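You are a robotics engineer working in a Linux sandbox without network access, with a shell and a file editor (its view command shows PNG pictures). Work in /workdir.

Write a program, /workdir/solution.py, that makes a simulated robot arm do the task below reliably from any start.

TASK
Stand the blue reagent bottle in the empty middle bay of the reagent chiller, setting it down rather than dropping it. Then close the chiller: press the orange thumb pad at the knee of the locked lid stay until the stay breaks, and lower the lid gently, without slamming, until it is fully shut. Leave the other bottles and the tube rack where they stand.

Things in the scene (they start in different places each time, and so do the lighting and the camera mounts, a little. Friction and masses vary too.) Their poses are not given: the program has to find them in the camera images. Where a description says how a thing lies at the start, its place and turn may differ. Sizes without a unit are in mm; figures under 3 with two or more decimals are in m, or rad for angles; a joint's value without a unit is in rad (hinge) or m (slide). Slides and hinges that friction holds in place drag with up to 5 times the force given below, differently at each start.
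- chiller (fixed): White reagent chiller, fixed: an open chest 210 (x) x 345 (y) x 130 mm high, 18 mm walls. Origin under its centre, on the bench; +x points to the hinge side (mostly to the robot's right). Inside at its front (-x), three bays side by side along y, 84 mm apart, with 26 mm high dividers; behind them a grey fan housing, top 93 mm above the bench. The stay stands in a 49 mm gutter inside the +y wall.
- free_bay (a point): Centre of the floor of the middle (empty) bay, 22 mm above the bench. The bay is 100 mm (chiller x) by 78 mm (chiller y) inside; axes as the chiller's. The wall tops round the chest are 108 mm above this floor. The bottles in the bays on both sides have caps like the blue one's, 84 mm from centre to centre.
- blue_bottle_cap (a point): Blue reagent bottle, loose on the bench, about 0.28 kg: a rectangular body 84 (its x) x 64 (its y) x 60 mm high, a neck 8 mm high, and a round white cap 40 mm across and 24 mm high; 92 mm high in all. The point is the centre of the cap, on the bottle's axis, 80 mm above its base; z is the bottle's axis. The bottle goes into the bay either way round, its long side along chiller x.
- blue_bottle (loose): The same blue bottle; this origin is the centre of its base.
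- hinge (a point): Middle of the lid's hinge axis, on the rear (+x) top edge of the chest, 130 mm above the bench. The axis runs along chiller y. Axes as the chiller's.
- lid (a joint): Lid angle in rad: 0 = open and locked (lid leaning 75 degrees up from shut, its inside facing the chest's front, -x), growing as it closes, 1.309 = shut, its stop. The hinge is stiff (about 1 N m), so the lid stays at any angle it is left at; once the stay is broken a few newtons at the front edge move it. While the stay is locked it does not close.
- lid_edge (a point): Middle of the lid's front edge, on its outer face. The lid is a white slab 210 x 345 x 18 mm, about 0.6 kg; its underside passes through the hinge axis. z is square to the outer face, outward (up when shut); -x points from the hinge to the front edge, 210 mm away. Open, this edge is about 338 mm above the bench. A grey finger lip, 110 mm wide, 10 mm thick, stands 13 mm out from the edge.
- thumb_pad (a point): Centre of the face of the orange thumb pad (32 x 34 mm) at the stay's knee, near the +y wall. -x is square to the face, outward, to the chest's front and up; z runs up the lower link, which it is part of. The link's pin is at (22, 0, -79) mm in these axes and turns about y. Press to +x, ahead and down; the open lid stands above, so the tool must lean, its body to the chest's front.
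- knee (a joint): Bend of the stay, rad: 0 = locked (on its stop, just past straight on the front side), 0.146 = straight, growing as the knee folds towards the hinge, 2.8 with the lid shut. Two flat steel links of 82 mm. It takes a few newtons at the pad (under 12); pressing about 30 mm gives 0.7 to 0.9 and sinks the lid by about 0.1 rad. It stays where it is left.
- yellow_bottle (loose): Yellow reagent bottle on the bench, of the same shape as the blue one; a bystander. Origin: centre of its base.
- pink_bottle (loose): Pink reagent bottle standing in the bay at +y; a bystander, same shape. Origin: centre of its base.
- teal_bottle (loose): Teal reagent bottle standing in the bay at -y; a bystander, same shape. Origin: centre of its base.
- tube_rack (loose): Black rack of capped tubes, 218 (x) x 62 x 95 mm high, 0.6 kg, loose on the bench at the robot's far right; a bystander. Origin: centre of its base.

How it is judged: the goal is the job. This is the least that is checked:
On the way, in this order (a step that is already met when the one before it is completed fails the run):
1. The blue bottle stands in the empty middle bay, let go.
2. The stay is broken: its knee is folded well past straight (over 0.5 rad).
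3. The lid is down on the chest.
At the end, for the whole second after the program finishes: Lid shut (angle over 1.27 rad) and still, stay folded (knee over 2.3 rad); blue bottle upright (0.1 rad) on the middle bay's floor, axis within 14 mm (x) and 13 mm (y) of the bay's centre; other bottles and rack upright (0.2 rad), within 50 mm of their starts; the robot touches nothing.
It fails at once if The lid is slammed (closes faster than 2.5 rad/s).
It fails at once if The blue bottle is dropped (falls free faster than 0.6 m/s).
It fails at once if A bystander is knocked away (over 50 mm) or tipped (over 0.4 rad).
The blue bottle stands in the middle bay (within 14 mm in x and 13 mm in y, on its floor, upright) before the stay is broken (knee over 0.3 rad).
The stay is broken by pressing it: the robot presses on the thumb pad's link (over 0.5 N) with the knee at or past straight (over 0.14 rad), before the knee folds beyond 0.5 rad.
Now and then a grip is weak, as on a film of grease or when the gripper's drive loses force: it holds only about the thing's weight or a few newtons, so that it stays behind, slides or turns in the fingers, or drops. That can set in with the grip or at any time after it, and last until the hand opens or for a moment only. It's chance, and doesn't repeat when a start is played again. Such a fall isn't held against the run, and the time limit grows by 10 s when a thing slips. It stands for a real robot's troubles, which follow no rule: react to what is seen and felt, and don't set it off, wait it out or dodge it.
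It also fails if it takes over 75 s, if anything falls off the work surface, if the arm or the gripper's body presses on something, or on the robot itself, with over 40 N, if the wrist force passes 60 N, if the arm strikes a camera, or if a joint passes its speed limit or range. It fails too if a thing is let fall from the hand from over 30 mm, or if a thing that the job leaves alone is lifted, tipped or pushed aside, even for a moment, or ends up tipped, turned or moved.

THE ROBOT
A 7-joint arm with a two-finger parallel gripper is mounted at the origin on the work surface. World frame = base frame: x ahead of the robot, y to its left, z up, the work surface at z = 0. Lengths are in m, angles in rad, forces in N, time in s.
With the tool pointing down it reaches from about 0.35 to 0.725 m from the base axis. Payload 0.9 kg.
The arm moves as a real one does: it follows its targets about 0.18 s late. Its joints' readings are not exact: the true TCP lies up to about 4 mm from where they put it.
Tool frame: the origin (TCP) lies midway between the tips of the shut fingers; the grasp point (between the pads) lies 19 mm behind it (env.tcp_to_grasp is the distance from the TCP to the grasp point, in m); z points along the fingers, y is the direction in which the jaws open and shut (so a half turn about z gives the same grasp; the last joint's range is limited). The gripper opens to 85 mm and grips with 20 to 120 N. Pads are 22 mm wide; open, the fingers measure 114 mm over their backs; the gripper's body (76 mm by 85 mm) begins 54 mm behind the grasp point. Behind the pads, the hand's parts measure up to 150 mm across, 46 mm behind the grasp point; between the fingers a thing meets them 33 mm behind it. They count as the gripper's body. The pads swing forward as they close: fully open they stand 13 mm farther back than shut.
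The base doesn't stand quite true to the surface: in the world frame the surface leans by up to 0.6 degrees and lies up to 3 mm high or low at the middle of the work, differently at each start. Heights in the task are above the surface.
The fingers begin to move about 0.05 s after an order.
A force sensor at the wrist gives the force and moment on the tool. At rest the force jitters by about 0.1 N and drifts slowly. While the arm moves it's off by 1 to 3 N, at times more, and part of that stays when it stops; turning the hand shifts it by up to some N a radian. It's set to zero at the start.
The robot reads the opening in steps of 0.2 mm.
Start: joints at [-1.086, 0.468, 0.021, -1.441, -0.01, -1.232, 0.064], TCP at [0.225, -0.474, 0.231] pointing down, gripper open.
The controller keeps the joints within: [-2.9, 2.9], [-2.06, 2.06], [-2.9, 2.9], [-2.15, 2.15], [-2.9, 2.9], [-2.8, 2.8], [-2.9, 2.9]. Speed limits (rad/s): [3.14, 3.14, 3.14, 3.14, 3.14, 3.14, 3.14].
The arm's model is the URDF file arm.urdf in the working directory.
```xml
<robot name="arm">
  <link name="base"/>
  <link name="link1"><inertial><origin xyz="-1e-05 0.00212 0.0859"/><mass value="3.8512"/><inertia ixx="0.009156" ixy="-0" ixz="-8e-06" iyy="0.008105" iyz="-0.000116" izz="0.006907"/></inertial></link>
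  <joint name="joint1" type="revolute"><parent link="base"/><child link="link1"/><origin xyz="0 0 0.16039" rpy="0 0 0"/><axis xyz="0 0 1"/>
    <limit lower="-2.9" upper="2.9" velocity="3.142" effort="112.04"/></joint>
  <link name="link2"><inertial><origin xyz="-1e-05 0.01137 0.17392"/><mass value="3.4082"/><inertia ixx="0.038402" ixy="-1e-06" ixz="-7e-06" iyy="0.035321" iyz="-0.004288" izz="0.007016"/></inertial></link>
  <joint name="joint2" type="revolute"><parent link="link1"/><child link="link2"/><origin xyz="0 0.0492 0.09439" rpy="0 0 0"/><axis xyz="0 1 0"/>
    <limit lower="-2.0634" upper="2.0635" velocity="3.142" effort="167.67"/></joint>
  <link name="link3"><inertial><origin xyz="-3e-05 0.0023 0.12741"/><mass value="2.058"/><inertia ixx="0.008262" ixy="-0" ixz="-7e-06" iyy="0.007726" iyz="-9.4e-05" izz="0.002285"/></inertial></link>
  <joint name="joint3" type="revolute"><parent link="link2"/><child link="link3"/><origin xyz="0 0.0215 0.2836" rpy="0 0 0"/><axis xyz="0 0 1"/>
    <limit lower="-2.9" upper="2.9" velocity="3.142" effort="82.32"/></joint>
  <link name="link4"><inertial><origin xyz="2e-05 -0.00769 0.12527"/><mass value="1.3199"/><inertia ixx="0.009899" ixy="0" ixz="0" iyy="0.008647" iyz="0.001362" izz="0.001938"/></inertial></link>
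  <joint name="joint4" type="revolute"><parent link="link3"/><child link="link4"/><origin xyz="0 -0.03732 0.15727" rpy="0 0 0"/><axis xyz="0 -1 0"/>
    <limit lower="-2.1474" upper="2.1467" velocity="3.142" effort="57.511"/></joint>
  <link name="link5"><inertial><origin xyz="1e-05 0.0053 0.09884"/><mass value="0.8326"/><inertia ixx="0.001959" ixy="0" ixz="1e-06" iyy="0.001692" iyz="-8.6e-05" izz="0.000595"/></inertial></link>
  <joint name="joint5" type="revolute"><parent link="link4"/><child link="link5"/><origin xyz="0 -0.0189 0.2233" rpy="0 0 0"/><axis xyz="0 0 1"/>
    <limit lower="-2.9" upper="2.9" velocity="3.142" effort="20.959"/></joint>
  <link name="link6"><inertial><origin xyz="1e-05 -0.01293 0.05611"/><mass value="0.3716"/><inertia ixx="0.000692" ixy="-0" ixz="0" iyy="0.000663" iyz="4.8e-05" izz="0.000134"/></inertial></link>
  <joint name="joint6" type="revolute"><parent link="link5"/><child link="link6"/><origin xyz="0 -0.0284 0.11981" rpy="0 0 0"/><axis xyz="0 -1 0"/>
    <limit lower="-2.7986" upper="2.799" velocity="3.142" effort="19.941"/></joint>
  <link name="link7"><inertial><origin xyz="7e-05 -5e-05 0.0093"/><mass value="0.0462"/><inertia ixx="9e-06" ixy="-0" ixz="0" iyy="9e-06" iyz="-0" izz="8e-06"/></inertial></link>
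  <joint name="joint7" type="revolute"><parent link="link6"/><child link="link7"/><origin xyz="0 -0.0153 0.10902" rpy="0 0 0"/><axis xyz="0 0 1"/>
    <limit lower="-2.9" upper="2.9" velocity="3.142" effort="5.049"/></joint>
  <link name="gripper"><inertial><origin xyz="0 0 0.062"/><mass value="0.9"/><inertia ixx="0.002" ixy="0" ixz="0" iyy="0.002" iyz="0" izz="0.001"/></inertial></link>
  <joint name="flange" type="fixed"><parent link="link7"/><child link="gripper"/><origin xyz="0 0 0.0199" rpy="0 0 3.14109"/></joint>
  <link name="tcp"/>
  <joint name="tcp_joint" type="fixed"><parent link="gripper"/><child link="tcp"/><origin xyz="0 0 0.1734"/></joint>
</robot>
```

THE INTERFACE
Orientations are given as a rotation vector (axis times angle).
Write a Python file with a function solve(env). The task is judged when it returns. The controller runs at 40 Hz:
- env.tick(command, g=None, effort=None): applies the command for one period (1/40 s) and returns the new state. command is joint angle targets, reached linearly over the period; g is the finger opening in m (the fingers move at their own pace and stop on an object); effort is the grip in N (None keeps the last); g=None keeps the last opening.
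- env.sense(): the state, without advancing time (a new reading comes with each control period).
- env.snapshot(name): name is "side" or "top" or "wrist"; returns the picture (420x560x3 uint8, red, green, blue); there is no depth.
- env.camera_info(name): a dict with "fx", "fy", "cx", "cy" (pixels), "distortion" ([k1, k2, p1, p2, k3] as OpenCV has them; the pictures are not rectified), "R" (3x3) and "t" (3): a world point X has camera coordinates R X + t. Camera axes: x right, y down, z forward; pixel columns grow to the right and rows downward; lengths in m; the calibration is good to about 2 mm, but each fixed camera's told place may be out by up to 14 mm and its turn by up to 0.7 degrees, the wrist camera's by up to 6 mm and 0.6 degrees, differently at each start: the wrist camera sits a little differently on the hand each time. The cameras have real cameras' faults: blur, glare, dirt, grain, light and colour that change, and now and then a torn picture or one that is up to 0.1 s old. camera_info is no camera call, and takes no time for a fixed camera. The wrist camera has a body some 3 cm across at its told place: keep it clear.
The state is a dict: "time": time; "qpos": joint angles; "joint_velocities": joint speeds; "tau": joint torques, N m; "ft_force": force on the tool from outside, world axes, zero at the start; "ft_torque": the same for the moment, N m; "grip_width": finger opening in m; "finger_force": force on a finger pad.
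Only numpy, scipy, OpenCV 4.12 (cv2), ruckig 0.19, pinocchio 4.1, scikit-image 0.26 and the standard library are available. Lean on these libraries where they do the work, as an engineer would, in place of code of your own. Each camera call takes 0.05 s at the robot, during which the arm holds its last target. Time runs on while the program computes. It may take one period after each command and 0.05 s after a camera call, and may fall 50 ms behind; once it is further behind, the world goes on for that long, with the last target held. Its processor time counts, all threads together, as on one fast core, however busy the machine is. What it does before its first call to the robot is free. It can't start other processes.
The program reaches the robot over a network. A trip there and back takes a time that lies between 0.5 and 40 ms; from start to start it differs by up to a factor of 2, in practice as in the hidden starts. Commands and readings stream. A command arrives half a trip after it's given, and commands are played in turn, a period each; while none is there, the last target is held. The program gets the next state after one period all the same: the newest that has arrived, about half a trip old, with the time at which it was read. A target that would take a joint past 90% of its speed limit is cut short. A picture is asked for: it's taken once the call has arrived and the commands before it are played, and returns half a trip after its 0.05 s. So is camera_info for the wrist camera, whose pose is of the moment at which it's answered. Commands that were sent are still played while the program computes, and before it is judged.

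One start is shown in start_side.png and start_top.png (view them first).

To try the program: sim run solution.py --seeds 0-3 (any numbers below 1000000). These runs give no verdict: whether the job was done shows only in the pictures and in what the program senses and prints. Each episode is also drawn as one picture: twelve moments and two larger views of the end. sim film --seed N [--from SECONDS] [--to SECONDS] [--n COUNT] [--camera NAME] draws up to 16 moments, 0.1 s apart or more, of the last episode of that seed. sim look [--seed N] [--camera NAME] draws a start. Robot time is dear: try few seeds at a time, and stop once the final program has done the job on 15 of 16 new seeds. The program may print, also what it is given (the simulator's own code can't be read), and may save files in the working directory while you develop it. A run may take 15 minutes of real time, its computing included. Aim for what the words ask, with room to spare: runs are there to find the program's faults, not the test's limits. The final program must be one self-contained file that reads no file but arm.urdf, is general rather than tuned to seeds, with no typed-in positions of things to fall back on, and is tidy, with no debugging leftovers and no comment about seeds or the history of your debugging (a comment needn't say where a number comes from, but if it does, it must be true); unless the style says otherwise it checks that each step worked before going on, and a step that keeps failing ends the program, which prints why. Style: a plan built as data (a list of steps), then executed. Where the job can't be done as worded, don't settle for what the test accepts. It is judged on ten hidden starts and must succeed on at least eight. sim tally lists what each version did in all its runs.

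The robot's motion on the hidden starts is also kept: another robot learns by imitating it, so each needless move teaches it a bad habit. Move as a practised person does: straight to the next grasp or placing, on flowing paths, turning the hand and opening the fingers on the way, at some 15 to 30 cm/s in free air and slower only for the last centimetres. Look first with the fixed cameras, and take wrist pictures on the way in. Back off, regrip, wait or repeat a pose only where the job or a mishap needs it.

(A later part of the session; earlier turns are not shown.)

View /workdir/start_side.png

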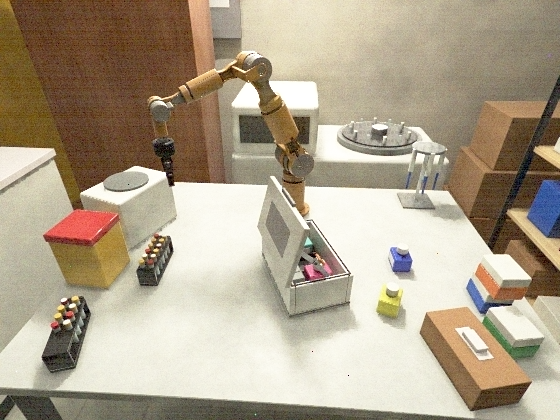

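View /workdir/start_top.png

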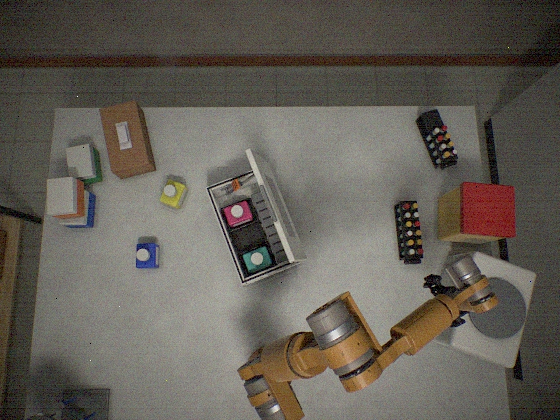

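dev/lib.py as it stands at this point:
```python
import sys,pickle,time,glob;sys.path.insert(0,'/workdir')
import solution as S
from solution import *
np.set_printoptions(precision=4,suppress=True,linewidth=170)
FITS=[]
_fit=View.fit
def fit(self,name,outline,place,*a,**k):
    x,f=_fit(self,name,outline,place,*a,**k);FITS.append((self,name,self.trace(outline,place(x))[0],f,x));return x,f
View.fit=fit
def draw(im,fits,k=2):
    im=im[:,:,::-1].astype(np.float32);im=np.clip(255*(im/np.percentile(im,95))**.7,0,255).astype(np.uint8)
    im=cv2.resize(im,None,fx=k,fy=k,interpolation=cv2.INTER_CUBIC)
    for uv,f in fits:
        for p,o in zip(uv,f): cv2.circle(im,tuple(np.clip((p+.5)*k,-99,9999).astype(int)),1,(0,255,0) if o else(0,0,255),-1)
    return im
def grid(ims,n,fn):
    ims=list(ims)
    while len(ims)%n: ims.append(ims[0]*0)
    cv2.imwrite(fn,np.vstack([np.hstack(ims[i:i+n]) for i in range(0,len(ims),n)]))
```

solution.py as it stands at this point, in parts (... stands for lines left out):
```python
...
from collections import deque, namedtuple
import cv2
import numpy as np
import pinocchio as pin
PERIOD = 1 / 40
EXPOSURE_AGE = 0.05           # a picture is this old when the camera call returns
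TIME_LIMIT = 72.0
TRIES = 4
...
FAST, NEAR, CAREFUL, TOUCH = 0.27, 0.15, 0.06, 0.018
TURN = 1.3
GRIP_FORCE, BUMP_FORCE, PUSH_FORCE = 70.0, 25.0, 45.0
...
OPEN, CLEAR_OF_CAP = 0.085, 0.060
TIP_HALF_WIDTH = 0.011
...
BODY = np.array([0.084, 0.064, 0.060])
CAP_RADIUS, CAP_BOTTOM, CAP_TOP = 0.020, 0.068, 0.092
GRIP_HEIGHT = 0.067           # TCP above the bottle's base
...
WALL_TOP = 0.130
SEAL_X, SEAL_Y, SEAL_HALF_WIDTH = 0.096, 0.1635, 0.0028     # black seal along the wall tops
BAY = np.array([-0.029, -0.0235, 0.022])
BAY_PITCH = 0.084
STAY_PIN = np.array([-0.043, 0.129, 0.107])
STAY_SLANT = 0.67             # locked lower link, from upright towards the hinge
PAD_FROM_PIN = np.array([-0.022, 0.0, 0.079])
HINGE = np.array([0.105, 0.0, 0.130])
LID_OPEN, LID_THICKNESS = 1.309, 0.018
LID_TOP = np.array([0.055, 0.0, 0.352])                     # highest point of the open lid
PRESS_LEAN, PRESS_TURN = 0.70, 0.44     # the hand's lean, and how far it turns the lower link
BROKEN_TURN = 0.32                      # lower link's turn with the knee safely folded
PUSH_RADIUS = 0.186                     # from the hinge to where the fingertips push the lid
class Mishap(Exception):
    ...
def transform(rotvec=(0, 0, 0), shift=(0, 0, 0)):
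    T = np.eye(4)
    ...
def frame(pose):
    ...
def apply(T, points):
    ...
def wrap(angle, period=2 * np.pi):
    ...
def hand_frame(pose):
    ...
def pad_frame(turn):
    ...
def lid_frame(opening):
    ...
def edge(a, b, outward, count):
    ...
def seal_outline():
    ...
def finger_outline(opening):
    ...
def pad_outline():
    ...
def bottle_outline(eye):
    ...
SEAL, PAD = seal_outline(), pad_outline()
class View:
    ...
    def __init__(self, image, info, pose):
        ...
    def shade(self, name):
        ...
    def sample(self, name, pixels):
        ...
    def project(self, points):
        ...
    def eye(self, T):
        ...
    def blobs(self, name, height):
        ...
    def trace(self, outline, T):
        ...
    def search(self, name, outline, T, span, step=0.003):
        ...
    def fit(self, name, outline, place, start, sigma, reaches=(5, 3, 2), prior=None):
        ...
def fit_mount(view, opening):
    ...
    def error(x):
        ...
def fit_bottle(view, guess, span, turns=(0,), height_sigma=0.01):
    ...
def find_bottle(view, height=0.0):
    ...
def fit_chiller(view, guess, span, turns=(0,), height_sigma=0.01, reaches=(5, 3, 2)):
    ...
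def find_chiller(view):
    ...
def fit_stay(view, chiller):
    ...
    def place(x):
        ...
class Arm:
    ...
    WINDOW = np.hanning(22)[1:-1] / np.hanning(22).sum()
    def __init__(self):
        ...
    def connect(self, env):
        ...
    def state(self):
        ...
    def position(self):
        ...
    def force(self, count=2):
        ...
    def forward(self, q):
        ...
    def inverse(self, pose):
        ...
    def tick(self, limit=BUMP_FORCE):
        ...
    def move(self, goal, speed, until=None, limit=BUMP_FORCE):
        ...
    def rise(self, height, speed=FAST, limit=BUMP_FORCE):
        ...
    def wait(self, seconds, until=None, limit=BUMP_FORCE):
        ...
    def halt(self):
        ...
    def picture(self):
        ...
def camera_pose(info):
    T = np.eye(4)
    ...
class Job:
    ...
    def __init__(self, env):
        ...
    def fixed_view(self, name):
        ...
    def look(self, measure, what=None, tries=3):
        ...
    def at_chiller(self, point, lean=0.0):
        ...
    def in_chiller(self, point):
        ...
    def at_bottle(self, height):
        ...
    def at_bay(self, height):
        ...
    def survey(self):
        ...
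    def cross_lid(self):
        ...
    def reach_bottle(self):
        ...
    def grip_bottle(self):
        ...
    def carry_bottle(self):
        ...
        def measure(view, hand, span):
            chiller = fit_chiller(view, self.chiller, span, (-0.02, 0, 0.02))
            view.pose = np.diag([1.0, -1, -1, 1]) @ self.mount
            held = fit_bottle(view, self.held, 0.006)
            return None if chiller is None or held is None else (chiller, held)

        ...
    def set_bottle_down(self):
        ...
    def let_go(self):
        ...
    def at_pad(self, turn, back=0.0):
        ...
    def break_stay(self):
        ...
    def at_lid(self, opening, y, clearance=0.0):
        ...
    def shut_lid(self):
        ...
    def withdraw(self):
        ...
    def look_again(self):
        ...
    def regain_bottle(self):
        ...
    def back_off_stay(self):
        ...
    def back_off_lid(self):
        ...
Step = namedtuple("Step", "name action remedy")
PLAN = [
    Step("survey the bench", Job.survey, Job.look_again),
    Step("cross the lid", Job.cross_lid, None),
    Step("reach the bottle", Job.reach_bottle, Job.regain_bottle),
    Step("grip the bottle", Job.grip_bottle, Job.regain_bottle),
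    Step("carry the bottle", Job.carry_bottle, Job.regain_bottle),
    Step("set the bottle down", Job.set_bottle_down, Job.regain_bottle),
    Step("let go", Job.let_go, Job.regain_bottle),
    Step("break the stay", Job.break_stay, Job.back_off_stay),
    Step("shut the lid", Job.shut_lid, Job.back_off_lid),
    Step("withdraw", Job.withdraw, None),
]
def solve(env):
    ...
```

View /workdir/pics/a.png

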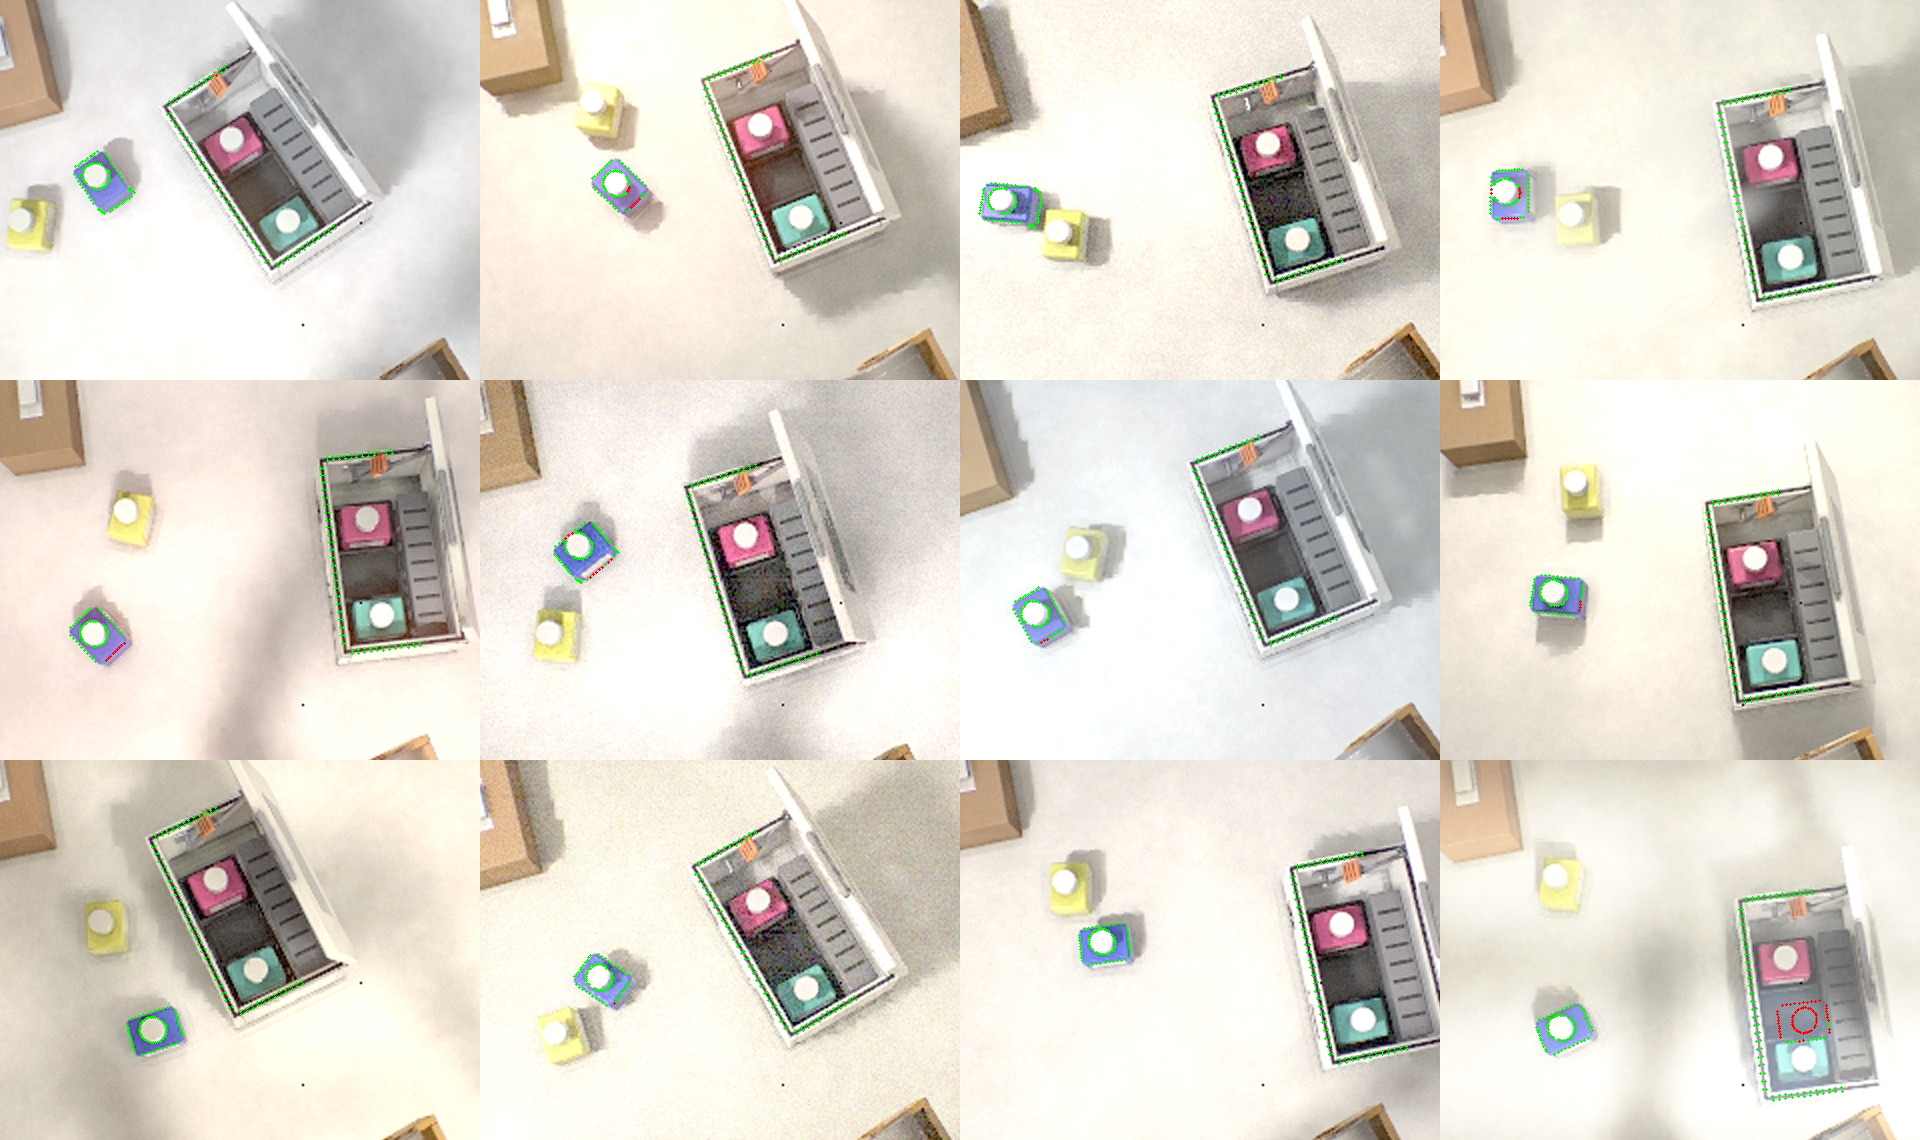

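```bash
cd /workdir; sed -i 's/span, (-0.02, 0, 0.02))/span, (-0.03, 0, 0.03))/' solution.py
cat > dev/tail.py <<'E'

# ---- dev logging
import pickle as _pk, os as _os, time as _t
_solve=solve;_L={'ticks':[],'shots':[],'steps':[]}
_fit=View.fit
def _f(self,name,outline,place,*a,**k):
    x,f=_fit(self,name,outline,place,*a,**k);_L['shots'][-1]['fits'].append((name,self.trace(outline,place(x))[0],f,x));return x,f
View.fit=_f
class _Env:
    def __init__(s,e): s.e=e;s.sense=e.sense;s.camera_info=e.camera_info
    def tick(s,q,g=None,f=None):
        g=_hook(s,g);st=s.e.tick(q,g,f);_L['ticks'].append((q.copy(),g,st));return st
    def snapshot(s,n):
        im=s.e.snapshot(n);_L['shots'].append(dict(cam=n,im=im,t=s.e.sense()['time'],fits=[],step=_L['steps'][-1][0] if _L['steps'] else ''));return im
def _hook(s,g): return g
_V=View.__init__
def _vi(self,image,info,pose):
    _V(self,image,info,pose);_L['shots'][-1].update(info=info,pose=pose)
View.__init__=_vi
def _wrap(st):
    def a(job):
        _L['job']=job
        _L['steps'].append((st.name,job.arm.state['time'],*[None if v is None else np.array(v) for v in(job.chiller,job.bottle,job.held)]));st.action(job)
    return st._replace(action=a)
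PLAN[:]=[_wrap(s) for s in PLAN]
def solve(env):
    e=_Env(env)
    try: _solve(e)
    finally:
        _L['steps'].append(('end',env.sense()['time'],None,None,None))
        for c in('side','top','wrist'): e.snapshot(c)
        j=_L.pop('job');_L['mount']=j.mount
        n='r%d_%d'%(_t.time()%1e6,_os.getpid());_pk.dump(_L,open('/workdir/data/%s.pkl'%n,'wb'));print('LOG',n)
E
cat > dev/go.sh <<'E'
#!/bin/bash
# usage: go.sh seeds [extra.py]
cd /workdir; cat solution.py dev/tail.py $2 > dev/logged.py
sim run dev/logged.py --seeds $1 > dev/out.txt; grep -v 'drawn\|printed:' dev/out.txt
awk '/^seed [0-9]+:/{s=$2;sub(":","",s)} /LOG/{print "mv data/"$2".pkl data/run"s".pkl"}' dev/out.txt | sh
E
chmod +x dev/go.sh
cat > dev/rep.py <<'E'
from lib import *
A=Arm()
for n in sys.argv[1].split(','):
    L=pickle.load(open(f'data/run{n}.pkl','rb'));print('== seed',n)
    T=L['ticks'];t=np.array([x[2]['time'] for x in T]);F=np.array([x[2]['ft_force'] for x in T])
    for a,b in zip(L['steps'],L['steps'][1:]):
        k=(t>=a[1])&(t<=b[1]);print('%-20s %.2f maxF %.1f'%(a[0],a[1],np.linalg.norm(F[k],axis=1).max() if k.any() else 0))
    for s in L['shots']:
        if s['fits']:print('  %.2f %-8s'%(s['t'],s['step'][:8]),*['%s %s %.2f |'%(f[0],f[3],f[2].mean()) for f in s['fits']])
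    ims=[]
    for s in L['shots']:
        im=draw(s['im'],[f[1:3] for f in s['fits']],1);cv2.putText(im,'%.1f %s'%(s['t'],s['step']),(5,20),0,.6,(0,0,255),2);ims.append(im)
    grid(ims,4,f'pics/r{n}.png')
    if len(sys.argv)>2:
        for r in sys.argv[2:]:
            a,b,st=map(float,r.split(':'))
            for q,g,s in [x for x in T if a<=x[2]['time']<=b][::int(st)]:
                print('%.2f'%s['time'],A.forward(q)[:3,3],A.forward(s['qpos'])[:3,3],s['ft_force'].round(1),g,round(s['grip_width'],4),round(s['finger_force'],1))
E
dev/go.sh 0; python dev/rep.py 0
```

View /workdir/pics/r0.png

```text
seed 0: ran (21.72 s)
  peaks (forces smoothed over 0.04 s; joint_speed as a share of its limit): {'wrist_N': 24.98, 'joint_speed': 0.48}
    5.7 s, grip the bottle: the hand met more force than it should
    17.0 s, carry the bottle: the wrist camera does not see both bottle and chiller
    18.1 s, carry the bottle: the wrist camera does not see both bottle and chiller
    19.1 s, carry the bottle: the wrist camera does not see both bottle and chiller
    20.2 s, carry the bottle: the wrist camera does not see both bottle and chiller
    Giving up at 'carry the bottle': this step keeps failing
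    LOG r214904_8612
1 run
== seed 0
survey the bench     0.00 maxF 0.0
cross the lid        0.00 maxF 3.8
reach the bottle     1.69 maxF 5.8
grip the bottle      5.05 maxF 28.1
reach the bottle     7.33 maxF 8.9
grip the bottle      13.06 maxF 17.9
carry the bottle     13.76 maxF 17.0
carry the bottle     16.98 maxF 8.7
carry the bottle     18.06 maxF 8.7
carry the bottle     19.14 maxF 8.2
  0.07 survey t dark [ 0.4953 -0.1253  0.     -1.4025] 1.00 | blue [0.5293 0.3619 0.     0.0296] 0.81 |
  0.14 survey t dark [ 0.001   0.0034 -0.0001 -0.0012 -0.0014 -0.0057] 1.00 |
  4.18 reach th blue [ 0.5133  0.3574 -0.0052  0.0424] 0.90 |
  4.62 reach th blue [ 0.5137  0.3575 -0.0046  0.0462] 0.81 |
  7.33 grip the blue [0.5142 0.3577 0.     0.037 ] 0.83 |
  10.17 reach th blue [ 0.5161  0.3555 -0.006   0.0504] 0.83 |
  12.63 reach th blue [ 0.5139  0.3578 -0.0035  0.0518] 0.75 |
  16.55 carry th dark [ 0.4969 -0.1216  0.0018 -1.3866] 0.97 | blue [ 0.0024  0.0002 -0.0639 -0.0096] 0.33 |
  16.72 carry th dark [ 0.4966 -0.1215  0.0016 -1.3863] 0.94 | blue [ 0.0025  0.0004 -0.0634 -0.0081] 0.37 |
  16.88 carry th dark [ 0.4967 -0.1216  0.0018 -1.3866] 0.94 | blue [ 0.0025  0.0005 -0.0636 -0.0095] 0.38 |
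  17.62 carry th dark [ 0.4965 -0.1215  0.0014 -1.3861] 0.94 | blue [ 0.0001 -0.     -0.0646  0.0021] 0.35 |
  17.79 carry th dark [ 0.4967 -0.1216  0.0016 -1.3861] 0.94 | blue [ 0.0025  0.0005 -0.0635 -0.0097] 0.40 |
  17.96 carry th dark [ 0.4966 -0.1215  0.0016 -1.3861] 0.94 | blue [ 0.0001  0.     -0.0646  0.0102] 0.40 |
  18.70 carry th dark [ 0.4964 -0.1216  0.0014 -1.3865] 0.93 | blue [ 0.0026  0.0005 -0.0632 -0.0059] 0.37 |
  18.87 carry th dark [ 0.4967 -0.1216  0.0016 -1.3866] 0.93 | blue [ 0.0026  0.0006 -0.0634 -0.0093] 0.38 |
  19.04 carry th dark [ 0.4966 -0.1216  0.0016 -1.3865] 0.94 | blue [ 0.0026  0.0004 -0.0636 -0.007 ] 0.37 |
  19.78 carry th dark [ 0.4965 -0.1216  0.0014 -1.3865] 0.93 | blue [ 0.0026  0.0006 -0.0633 -0.0072] 0.37 |
  19.95 carry th dark [ 0.4967 -0.1216  0.0016 -1.3866] 0.92 | blue [ 0.0026  0.0006 -0.0631 -0.0099] 0.38 |
  20.12 carry th dark [ 0.4966 -0.1216  0.0016 -1.3864] 0.94 | blue [ 0.0026  0.0005 -0.0633 -0.0069] 0.37 |
```

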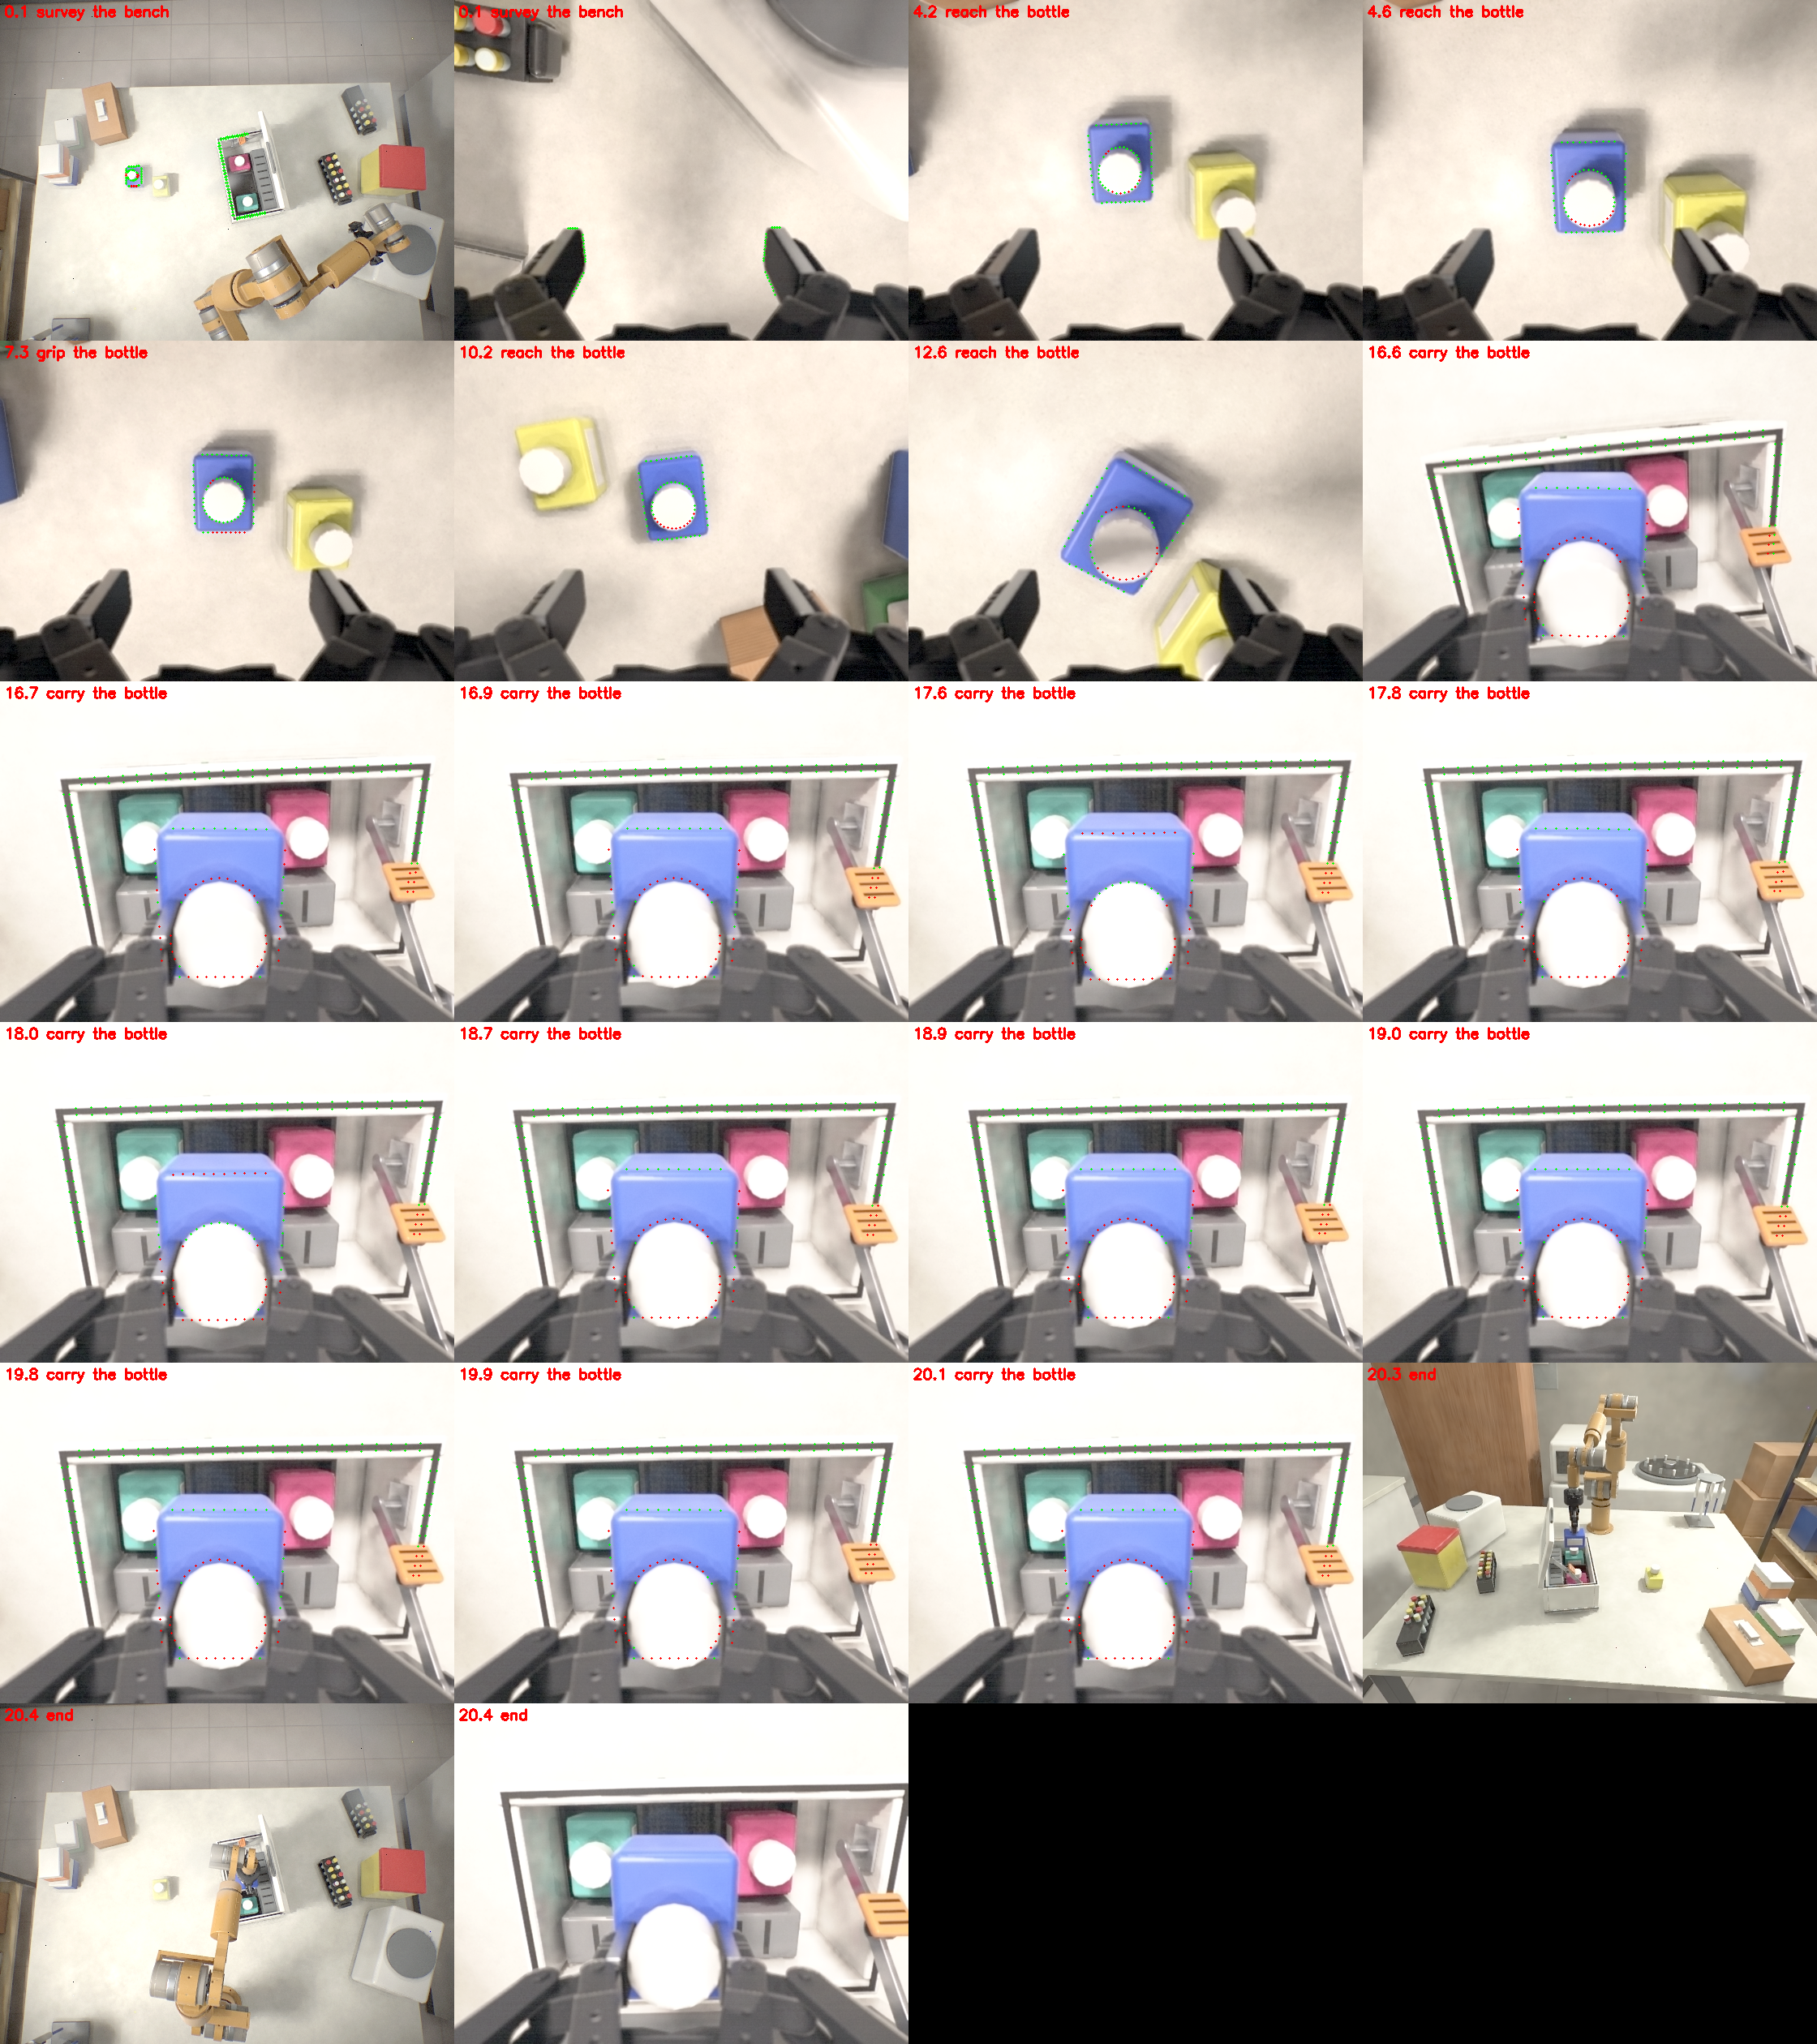

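```bash
cd /workdir; python dev/rep.py 0 4.9:6.0:1 13.3:14.4:1 | tail -92; python - <<'E'
import pickle,cv2,numpy as np
L=pickle.load(open('/workdir/data/run0.pkl','rb'))
a=cv2.resize(L['shots'][3]['im'][140:320,150:330,::-1],None,fx=5,fy=5,interpolation=cv2.INTER_CUBIC)
b=cv2.resize(L['shots'][8]['im'][120:420,130:430,::-1],None,fx=3,fy=3,interpolation=cv2.INTER_CUBIC)
cv2.imwrite('/workdir/pics/a.png',np.hstack([a,b]))
E
```

View /workdir/pics/a.png

```text
  19.78 carry th dark [ 0.4965 -0.1216  0.0014 -1.3865] 0.93 | blue [ 0.0026  0.0006 -0.0633 -0.0072] 0.37 |
  19.95 carry th dark [ 0.4967 -0.1216  0.0016 -1.3866] 0.92 | blue [ 0.0026  0.0006 -0.0631 -0.0099] 0.38 |
  20.12 carry th dark [ 0.4966 -0.1216  0.0016 -1.3864] 0.94 | blue [ 0.0026  0.0005 -0.0633 -0.0069] 0.37 |
4.90 [0.5144 0.3577 0.1037] [0.5212 0.3592 0.1323] [-2.8 -2.3  0.7] 0.06 0.0602 0.0
4.92 [0.5141 0.3576 0.0999] [0.5205 0.359  0.1288] [-3.1 -1.2  1. ] 0.06 0.06 0.0
4.95 [0.5138 0.3576 0.0962] [0.5197 0.3587 0.1253] [-3.1 -1.2  0.2] 0.06 0.06 0.0
4.97 [0.5137 0.3575 0.0925] [0.519  0.3585 0.1217] [-3.4 -2.3  0.1] 0.06 0.06 0.0
5.00 [0.5136 0.3575 0.089 ] [0.5184 0.3583 0.1181] [-2.5 -2.3  0.2] 0.06 0.06 0.0
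5.03 [0.5136 0.3575 0.0857] [0.5178 0.3582 0.1144] [-3.  -1.7 -0.5] 0.06 0.06 0.0
5.05 [0.5136 0.3575 0.0825] [0.5173 0.358  0.1108] [-3.6 -2.  -0.4] 0.06 0.06 0.0
5.08 [0.5136 0.3575 0.0796] [0.5169 0.3579 0.1071] [-3.6 -2.4 -1.6] 0.06 0.06 0.0
5.10 [0.5136 0.3575 0.0768] [0.5165 0.3578 0.1035] [-5.1 -1.1 -1.5] 0.06 0.06 0.0
5.12 [0.5137 0.3575 0.0744] [0.5162 0.3577 0.0999] [-5.8 -1.7 -1.2] 0.06 0.06 0.0
5.15 [0.5137 0.3575 0.0722] [0.516  0.3576 0.0964] [-5.9 -2.3 -1.8] 0.06 0.06 0.0
5.17 [0.5137 0.3575 0.0703] [0.5157 0.3576 0.093 ] [-4.1 -3.8 -1.1] 0.06 0.06 0.0
5.20 [0.5137 0.3575 0.0687] [0.5156 0.3575 0.0898] [-3.4 -3.  -1.1] 0.06 0.06 0.0
5.22 [0.5137 0.3575 0.0672] [0.5154 0.3575 0.0866] [-2.2 -2.9 -0.1] 0.06 0.06 0.0
5.25 [0.5137 0.3575 0.0661] [0.5152 0.3575 0.0836] [-3.5 -3.4  0.4] 0.06 0.06 0.0
5.28 [0.5137 0.3575 0.0651] [0.515  0.3575 0.0808] [-3.5 -2.6 -0.5] 0.06 0.06 0.0
5.30 [0.5137 0.3575 0.0643] [0.5148 0.3574 0.0782] [-2.8 -2.1 -0.8] 0.06 0.06 0.0
5.33 [0.5137 0.3575 0.0637] [0.5146 0.3574 0.0758] [-3.8 -1.4 -1.4] 0.06 0.06 0.0
5.35 [0.5137 0.3575 0.0633] [0.5145 0.3574 0.0737] [-3.4 -1.3  0.4] 0.06 0.06 0.0
5.38 [0.5137 0.3575 0.0629] [0.5143 0.3574 0.0718] [-3.8 -1.1 -0.2] 0.06 0.06 0.0
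5.40 [0.5137 0.3575 0.0627] [0.5142 0.3574 0.0702] [-4.2 -0.7 -1.3] 0.06 0.06 0.0
5.42 [0.5137 0.3575 0.0625] [0.5141 0.3574 0.0688] [-3.9 -1.3 -0.6] 0.06 0.06 0.0
5.45 [0.5137 0.3575 0.0624] [0.5141 0.3574 0.0676] [-3.9 -1.7  0.1] 0.06 0.06 0.0
5.47 [0.5137 0.3575 0.0624] [0.514  0.3574 0.0666] [-3.7 -1.5 -0. ] 0.0 0.06 0.0
5.50 [0.5137 0.3575 0.0624] [0.514  0.3574 0.0658] [-4.1 -1.9 -0.2] 0.0 0.06 0.0
5.53 [0.5137 0.3575 0.0624] [0.514  0.3575 0.0651] [-3.6 -1.7  0.3] 0.0 0.0594 0.0
5.55 [0.5137 0.3575 0.0624] [0.514  0.3575 0.0646] [-3.5 -1.3  0.4] 0.0 0.0565 0.0
5.58 [0.5137 0.3575 0.0624] [0.514  0.3576 0.0642] [-3.7 -1.4 -0. ] 0.0 0.0529 0.0
5.60 [0.5137 0.3575 0.0624] [0.514  0.3576 0.0639] [-3.7 -1.5 -0.1] 0.0 0.0492 0.0
5.62 [0.5137 0.3575 0.0624] [0.514  0.3576 0.0636] [-3.8 -1.2 -0.1] 0.0 0.0455 0.0
5.65 [0.5137 0.3575 0.0624] [0.5139 0.3576 0.0634] [-4.1 -1.8  1.7] 0.0 0.0419 1.0
5.67 [0.5137 0.3575 0.0624] [0.5141 0.3576 0.0638] [-10.3  -6.5  24.1] 0.0 0.0386 62.9
5.70 [0.5137 0.3575 0.0624] [0.5141 0.3576 0.0639] [-9.3 -5.1 26.1] 0.0 0.0382 68.0
5.72 [0.5141 0.3576 0.0639] [0.5141 0.3576 0.0639] [-8.2 -5.7 25.5] 0.06 0.0382 69.0
5.75 [0.5141 0.3576 0.0639] [0.5141 0.3576 0.0639] [-8.5 -5.4 25.5] 0.06 0.0382 68.7
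5.78 [0.5141 0.3576 0.0639] [0.5141 0.3576 0.0637] [-4.  -2.6 15.3] 0.06 0.0388 34.2
5.80 [0.5141 0.3576 0.0639] [0.5141 0.3574 0.0635] [-3.8 -3.9  1.4] 0.06 0.0417 0.5
5.83 [0.5141 0.3576 0.0639] [0.514  0.3574 0.0634] [-4.1 -1.5 -0.2] 0.06 0.0452 0.0
5.85 [0.5141 0.3576 0.0639] [0.514  0.3575 0.0634] [-3.  -1.5  0. ] 0.06 0.0488 0.0
5.88 [0.5141 0.3576 0.0639] [0.5139 0.3575 0.0634] [-3.3 -1.3  0.1] 0.06 0.0525 0.0
5.90 [0.5141 0.3576 0.0639] [0.5139 0.3575 0.0634] [-3.3 -1.6  0.2] 0.06 0.0564 0.0
5.92 [0.5141 0.3576 0.0639] [0.5139 0.3575 0.0634] [-3.4 -1.4  0.2] 0.06 0.0593 0.0
5.95 [0.5141 0.3576 0.0639] [0.5139 0.3575 0.0634] [-3.2 -1.5  0.1] 0.06 0.0598 0.0
5.97 [0.5141 0.3576 0.0639] [0.5139 0.3575 0.0634] [-3.4 -1.5 -0. ] 0.06 0.06 0.0
6.00 [0.5141 0.3576 0.0639] [0.5139 0.3575 0.0634] [-3.2 -1.3  0.1] 0.06 0.06 0.0
13.31 [0.5139 0.3578 0.0655] [0.5149 0.3567 0.0777] [-3.3 -1.6 -0.7] 0.06 0.06 0.0
13.33 [0.5139 0.3578 0.0649] [0.5148 0.3565 0.0757] [-3.3 -1.6 -0.2] 0.06 0.06 0.0
13.36 [0.5139 0.3578 0.0644] [0.5148 0.3563 0.0738] [-2.9 -1.6 -0.6] 0.06 0.06 0.0
13.38 [0.5139 0.3578 0.0641] [0.5148 0.3562 0.0722] [-3.3 -1.5 -0.7] 0.06 0.06 0.0
13.41 [0.5139 0.3578 0.0638] [0.5149 0.356  0.0708] [-3.2 -1.1 -0.4] 0.06 0.06 0.0
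13.43 [0.5139 0.3578 0.0637] [0.5149 0.356  0.0696] [-4.1 -1.1  0.5] 0.06 0.06 0.0
13.46 [0.5139 0.3578 0.0636] [0.5148 0.3561 0.0685] [-3.7 -1.   0.7] 0.06 0.06 0.0
13.48 [0.5139 0.3578 0.0635] [0.5147 0.3563 0.0676] [-4.3 -1.  -0.1] 0.0 0.06 0.0
13.51 [0.5139 0.3578 0.0635] [0.5146 0.3566 0.0669] [-3.8 -0.8 -0.2] 0.0 0.06 0.0
13.53 [0.5139 0.3578 0.0635] [0.5144 0.3569 0.0662] [-3.8 -0.4 -0.7] 0.0 0.0594 0.0
13.56 [0.5139 0.3578 0.0635] [0.5142 0.3572 0.0657] [-3.8 -1.2 -0.4] 0.0 0.0565 0.0
13.58 [0.5139 0.3578 0.0635] [0.5141 0.3575 0.0653] [-3.6 -1.4 -0.2] 0.0 0.0529 0.0
13.61 [0.5139 0.3578 0.0635] [0.514  0.3577 0.065 ] [-3.6 -1.3 -0.3] 0.0 0.0492 0.0
13.63 [0.5139 0.3578 0.0635] [0.5139 0.3579 0.0647] [-3.8 -1.5 -0.3] 0.0 0.0455 0.0
13.66 [0.5139 0.3578 0.0635] [0.5139 0.358  0.0645] [-3.5 -1.8 -0.2] 0.0 0.0419 0.0
13.68 [0.5139 0.3578 0.0635] [0.5139 0.358  0.0647] [-7.4 -5.9 13.3] 0.0 0.0386 57.9
13.71 [0.5139 0.3578 0.0635] [0.514  0.358  0.0647] [-5.3 -5.6 16.1] 0.0 0.038 68.1
13.73 [0.5139 0.3578 0.0635] [0.514  0.358  0.0647] [-5.8 -4.8 15.2] 0.0 0.038 68.2
13.76 [0.5139 0.3578 0.0635] [0.514  0.358  0.0647] [-5.8 -4.8 14.9] 0.0 0.038 68.3
13.78 [0.5139 0.3578 0.0635] [0.514  0.358  0.0647] [-5.7 -4.9 14.9] 0.0 0.038 68.3
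13.81 [0.5139 0.3578 0.0636] [0.514  0.358  0.0647] [-5.9 -4.9 14.9] 0.0 0.038 68.3
13.83 [0.5139 0.3578 0.0638] [0.514  0.358  0.0647] [-5.9 -5.  14.9] 0.0 0.038 68.3
13.86 [0.5139 0.3578 0.0642] [0.514  0.358  0.0647] [-5.8 -5.  14.8] 0.0 0.038 68.3
13.88 [0.5139 0.3578 0.0649] [0.5139 0.358  0.0647] [-5.6 -5.  14.8] 0.0 0.038 68.3
13.91 [0.5139 0.3578 0.066 ] [0.514  0.358  0.0647] [-5.7 -4.9 15. ] 0.0 0.038 68.3
13.93 [0.5139 0.3578 0.0675] [0.514  0.358  0.0647] [-5.7 -4.8 15.1] 0.0 0.038 68.3
13.96 [0.5139 0.3578 0.0697] [0.514  0.358  0.0647] [-6.  -4.9 15.1] 0.0 0.038 68.3
13.98 [0.5139 0.3578 0.0724] [0.514  0.358  0.0647] [-5.8 -4.9 15.1] 0.0 0.038 68.3
14.01 [0.5139 0.3578 0.0758] [0.5139 0.358  0.0647] [-5.1 -4.5 13.2] 0.0 0.038 68.5
14.03 [0.5139 0.3578 0.0798] [0.5139 0.358  0.0648] [-2.5 -2.7  6.1] 0.0 0.038 69.3
14.06 [0.5139 0.3578 0.0844] [0.5137 0.358  0.0648] [-1.9 -0.3 -0.7] 0.0 0.038 70.1
14.08 [0.5139 0.3578 0.0896] [0.513  0.3578 0.0651] [-3.2 -0.8 -2.5] 0.0 0.038 70.3
14.11 [0.5139 0.3578 0.0952] [0.5118 0.3573 0.0658] [-3.3 -1.5 -3. ] 0.0 0.038 70.3
14.13 [0.5139 0.3578 0.1013] [0.5107 0.357  0.0671] [-4.4 -1.5 -4.4] 0.0 0.0378 70.3
14.16 [0.5139 0.3578 0.1076] [0.5099 0.357  0.0694] [-4.4 -0.4 -4.3] 0.0 0.0378 70.3
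14.18 [0.5139 0.3578 0.1141] [0.5096 0.357  0.0726] [-4.8 -0.8 -3.9] 0.0 0.0378 70.3
14.21 [0.5139 0.3578 0.1208] [0.5097 0.3572 0.0767] [-3.1 -1.3 -3.5] 0.0 0.0378 70.3
14.23 [0.5139 0.3578 0.1275] [0.5101 0.3575 0.0814] [-4.2 -1.2 -4.2] 0.0 0.0378 70.3
14.26 [0.5139 0.3578 0.1343] [0.5105 0.3578 0.0866] [-3.2 -2.1 -4.7] 0.0 0.0378 70.3
14.28 [0.5139 0.3578 0.141 ] [0.5108 0.3581 0.0921] [-2.9 -1.5 -3.1] 0.0 0.0378 70.3
14.31 [0.5139 0.3578 0.1478] [0.5111 0.3582 0.0978] [-3.9 -0.3 -2.2] 0.0 0.0378 70.3
14.33 [0.5139 0.3578 0.1545] [0.5113 0.3584 0.1038] [-3.4 -1.1 -1.7] 0.0 0.0378 70.4
14.36 [0.5139 0.3578 0.1612] [0.5114 0.3585 0.1099] [-3.7 -2.  -3.1] 0.0 0.0378 70.4
14.38 [0.5139 0.3578 0.168 ] [0.5115 0.3586 0.1161] [-2.9 -3.3 -2.6] 0.0 0.0378 70.4
```

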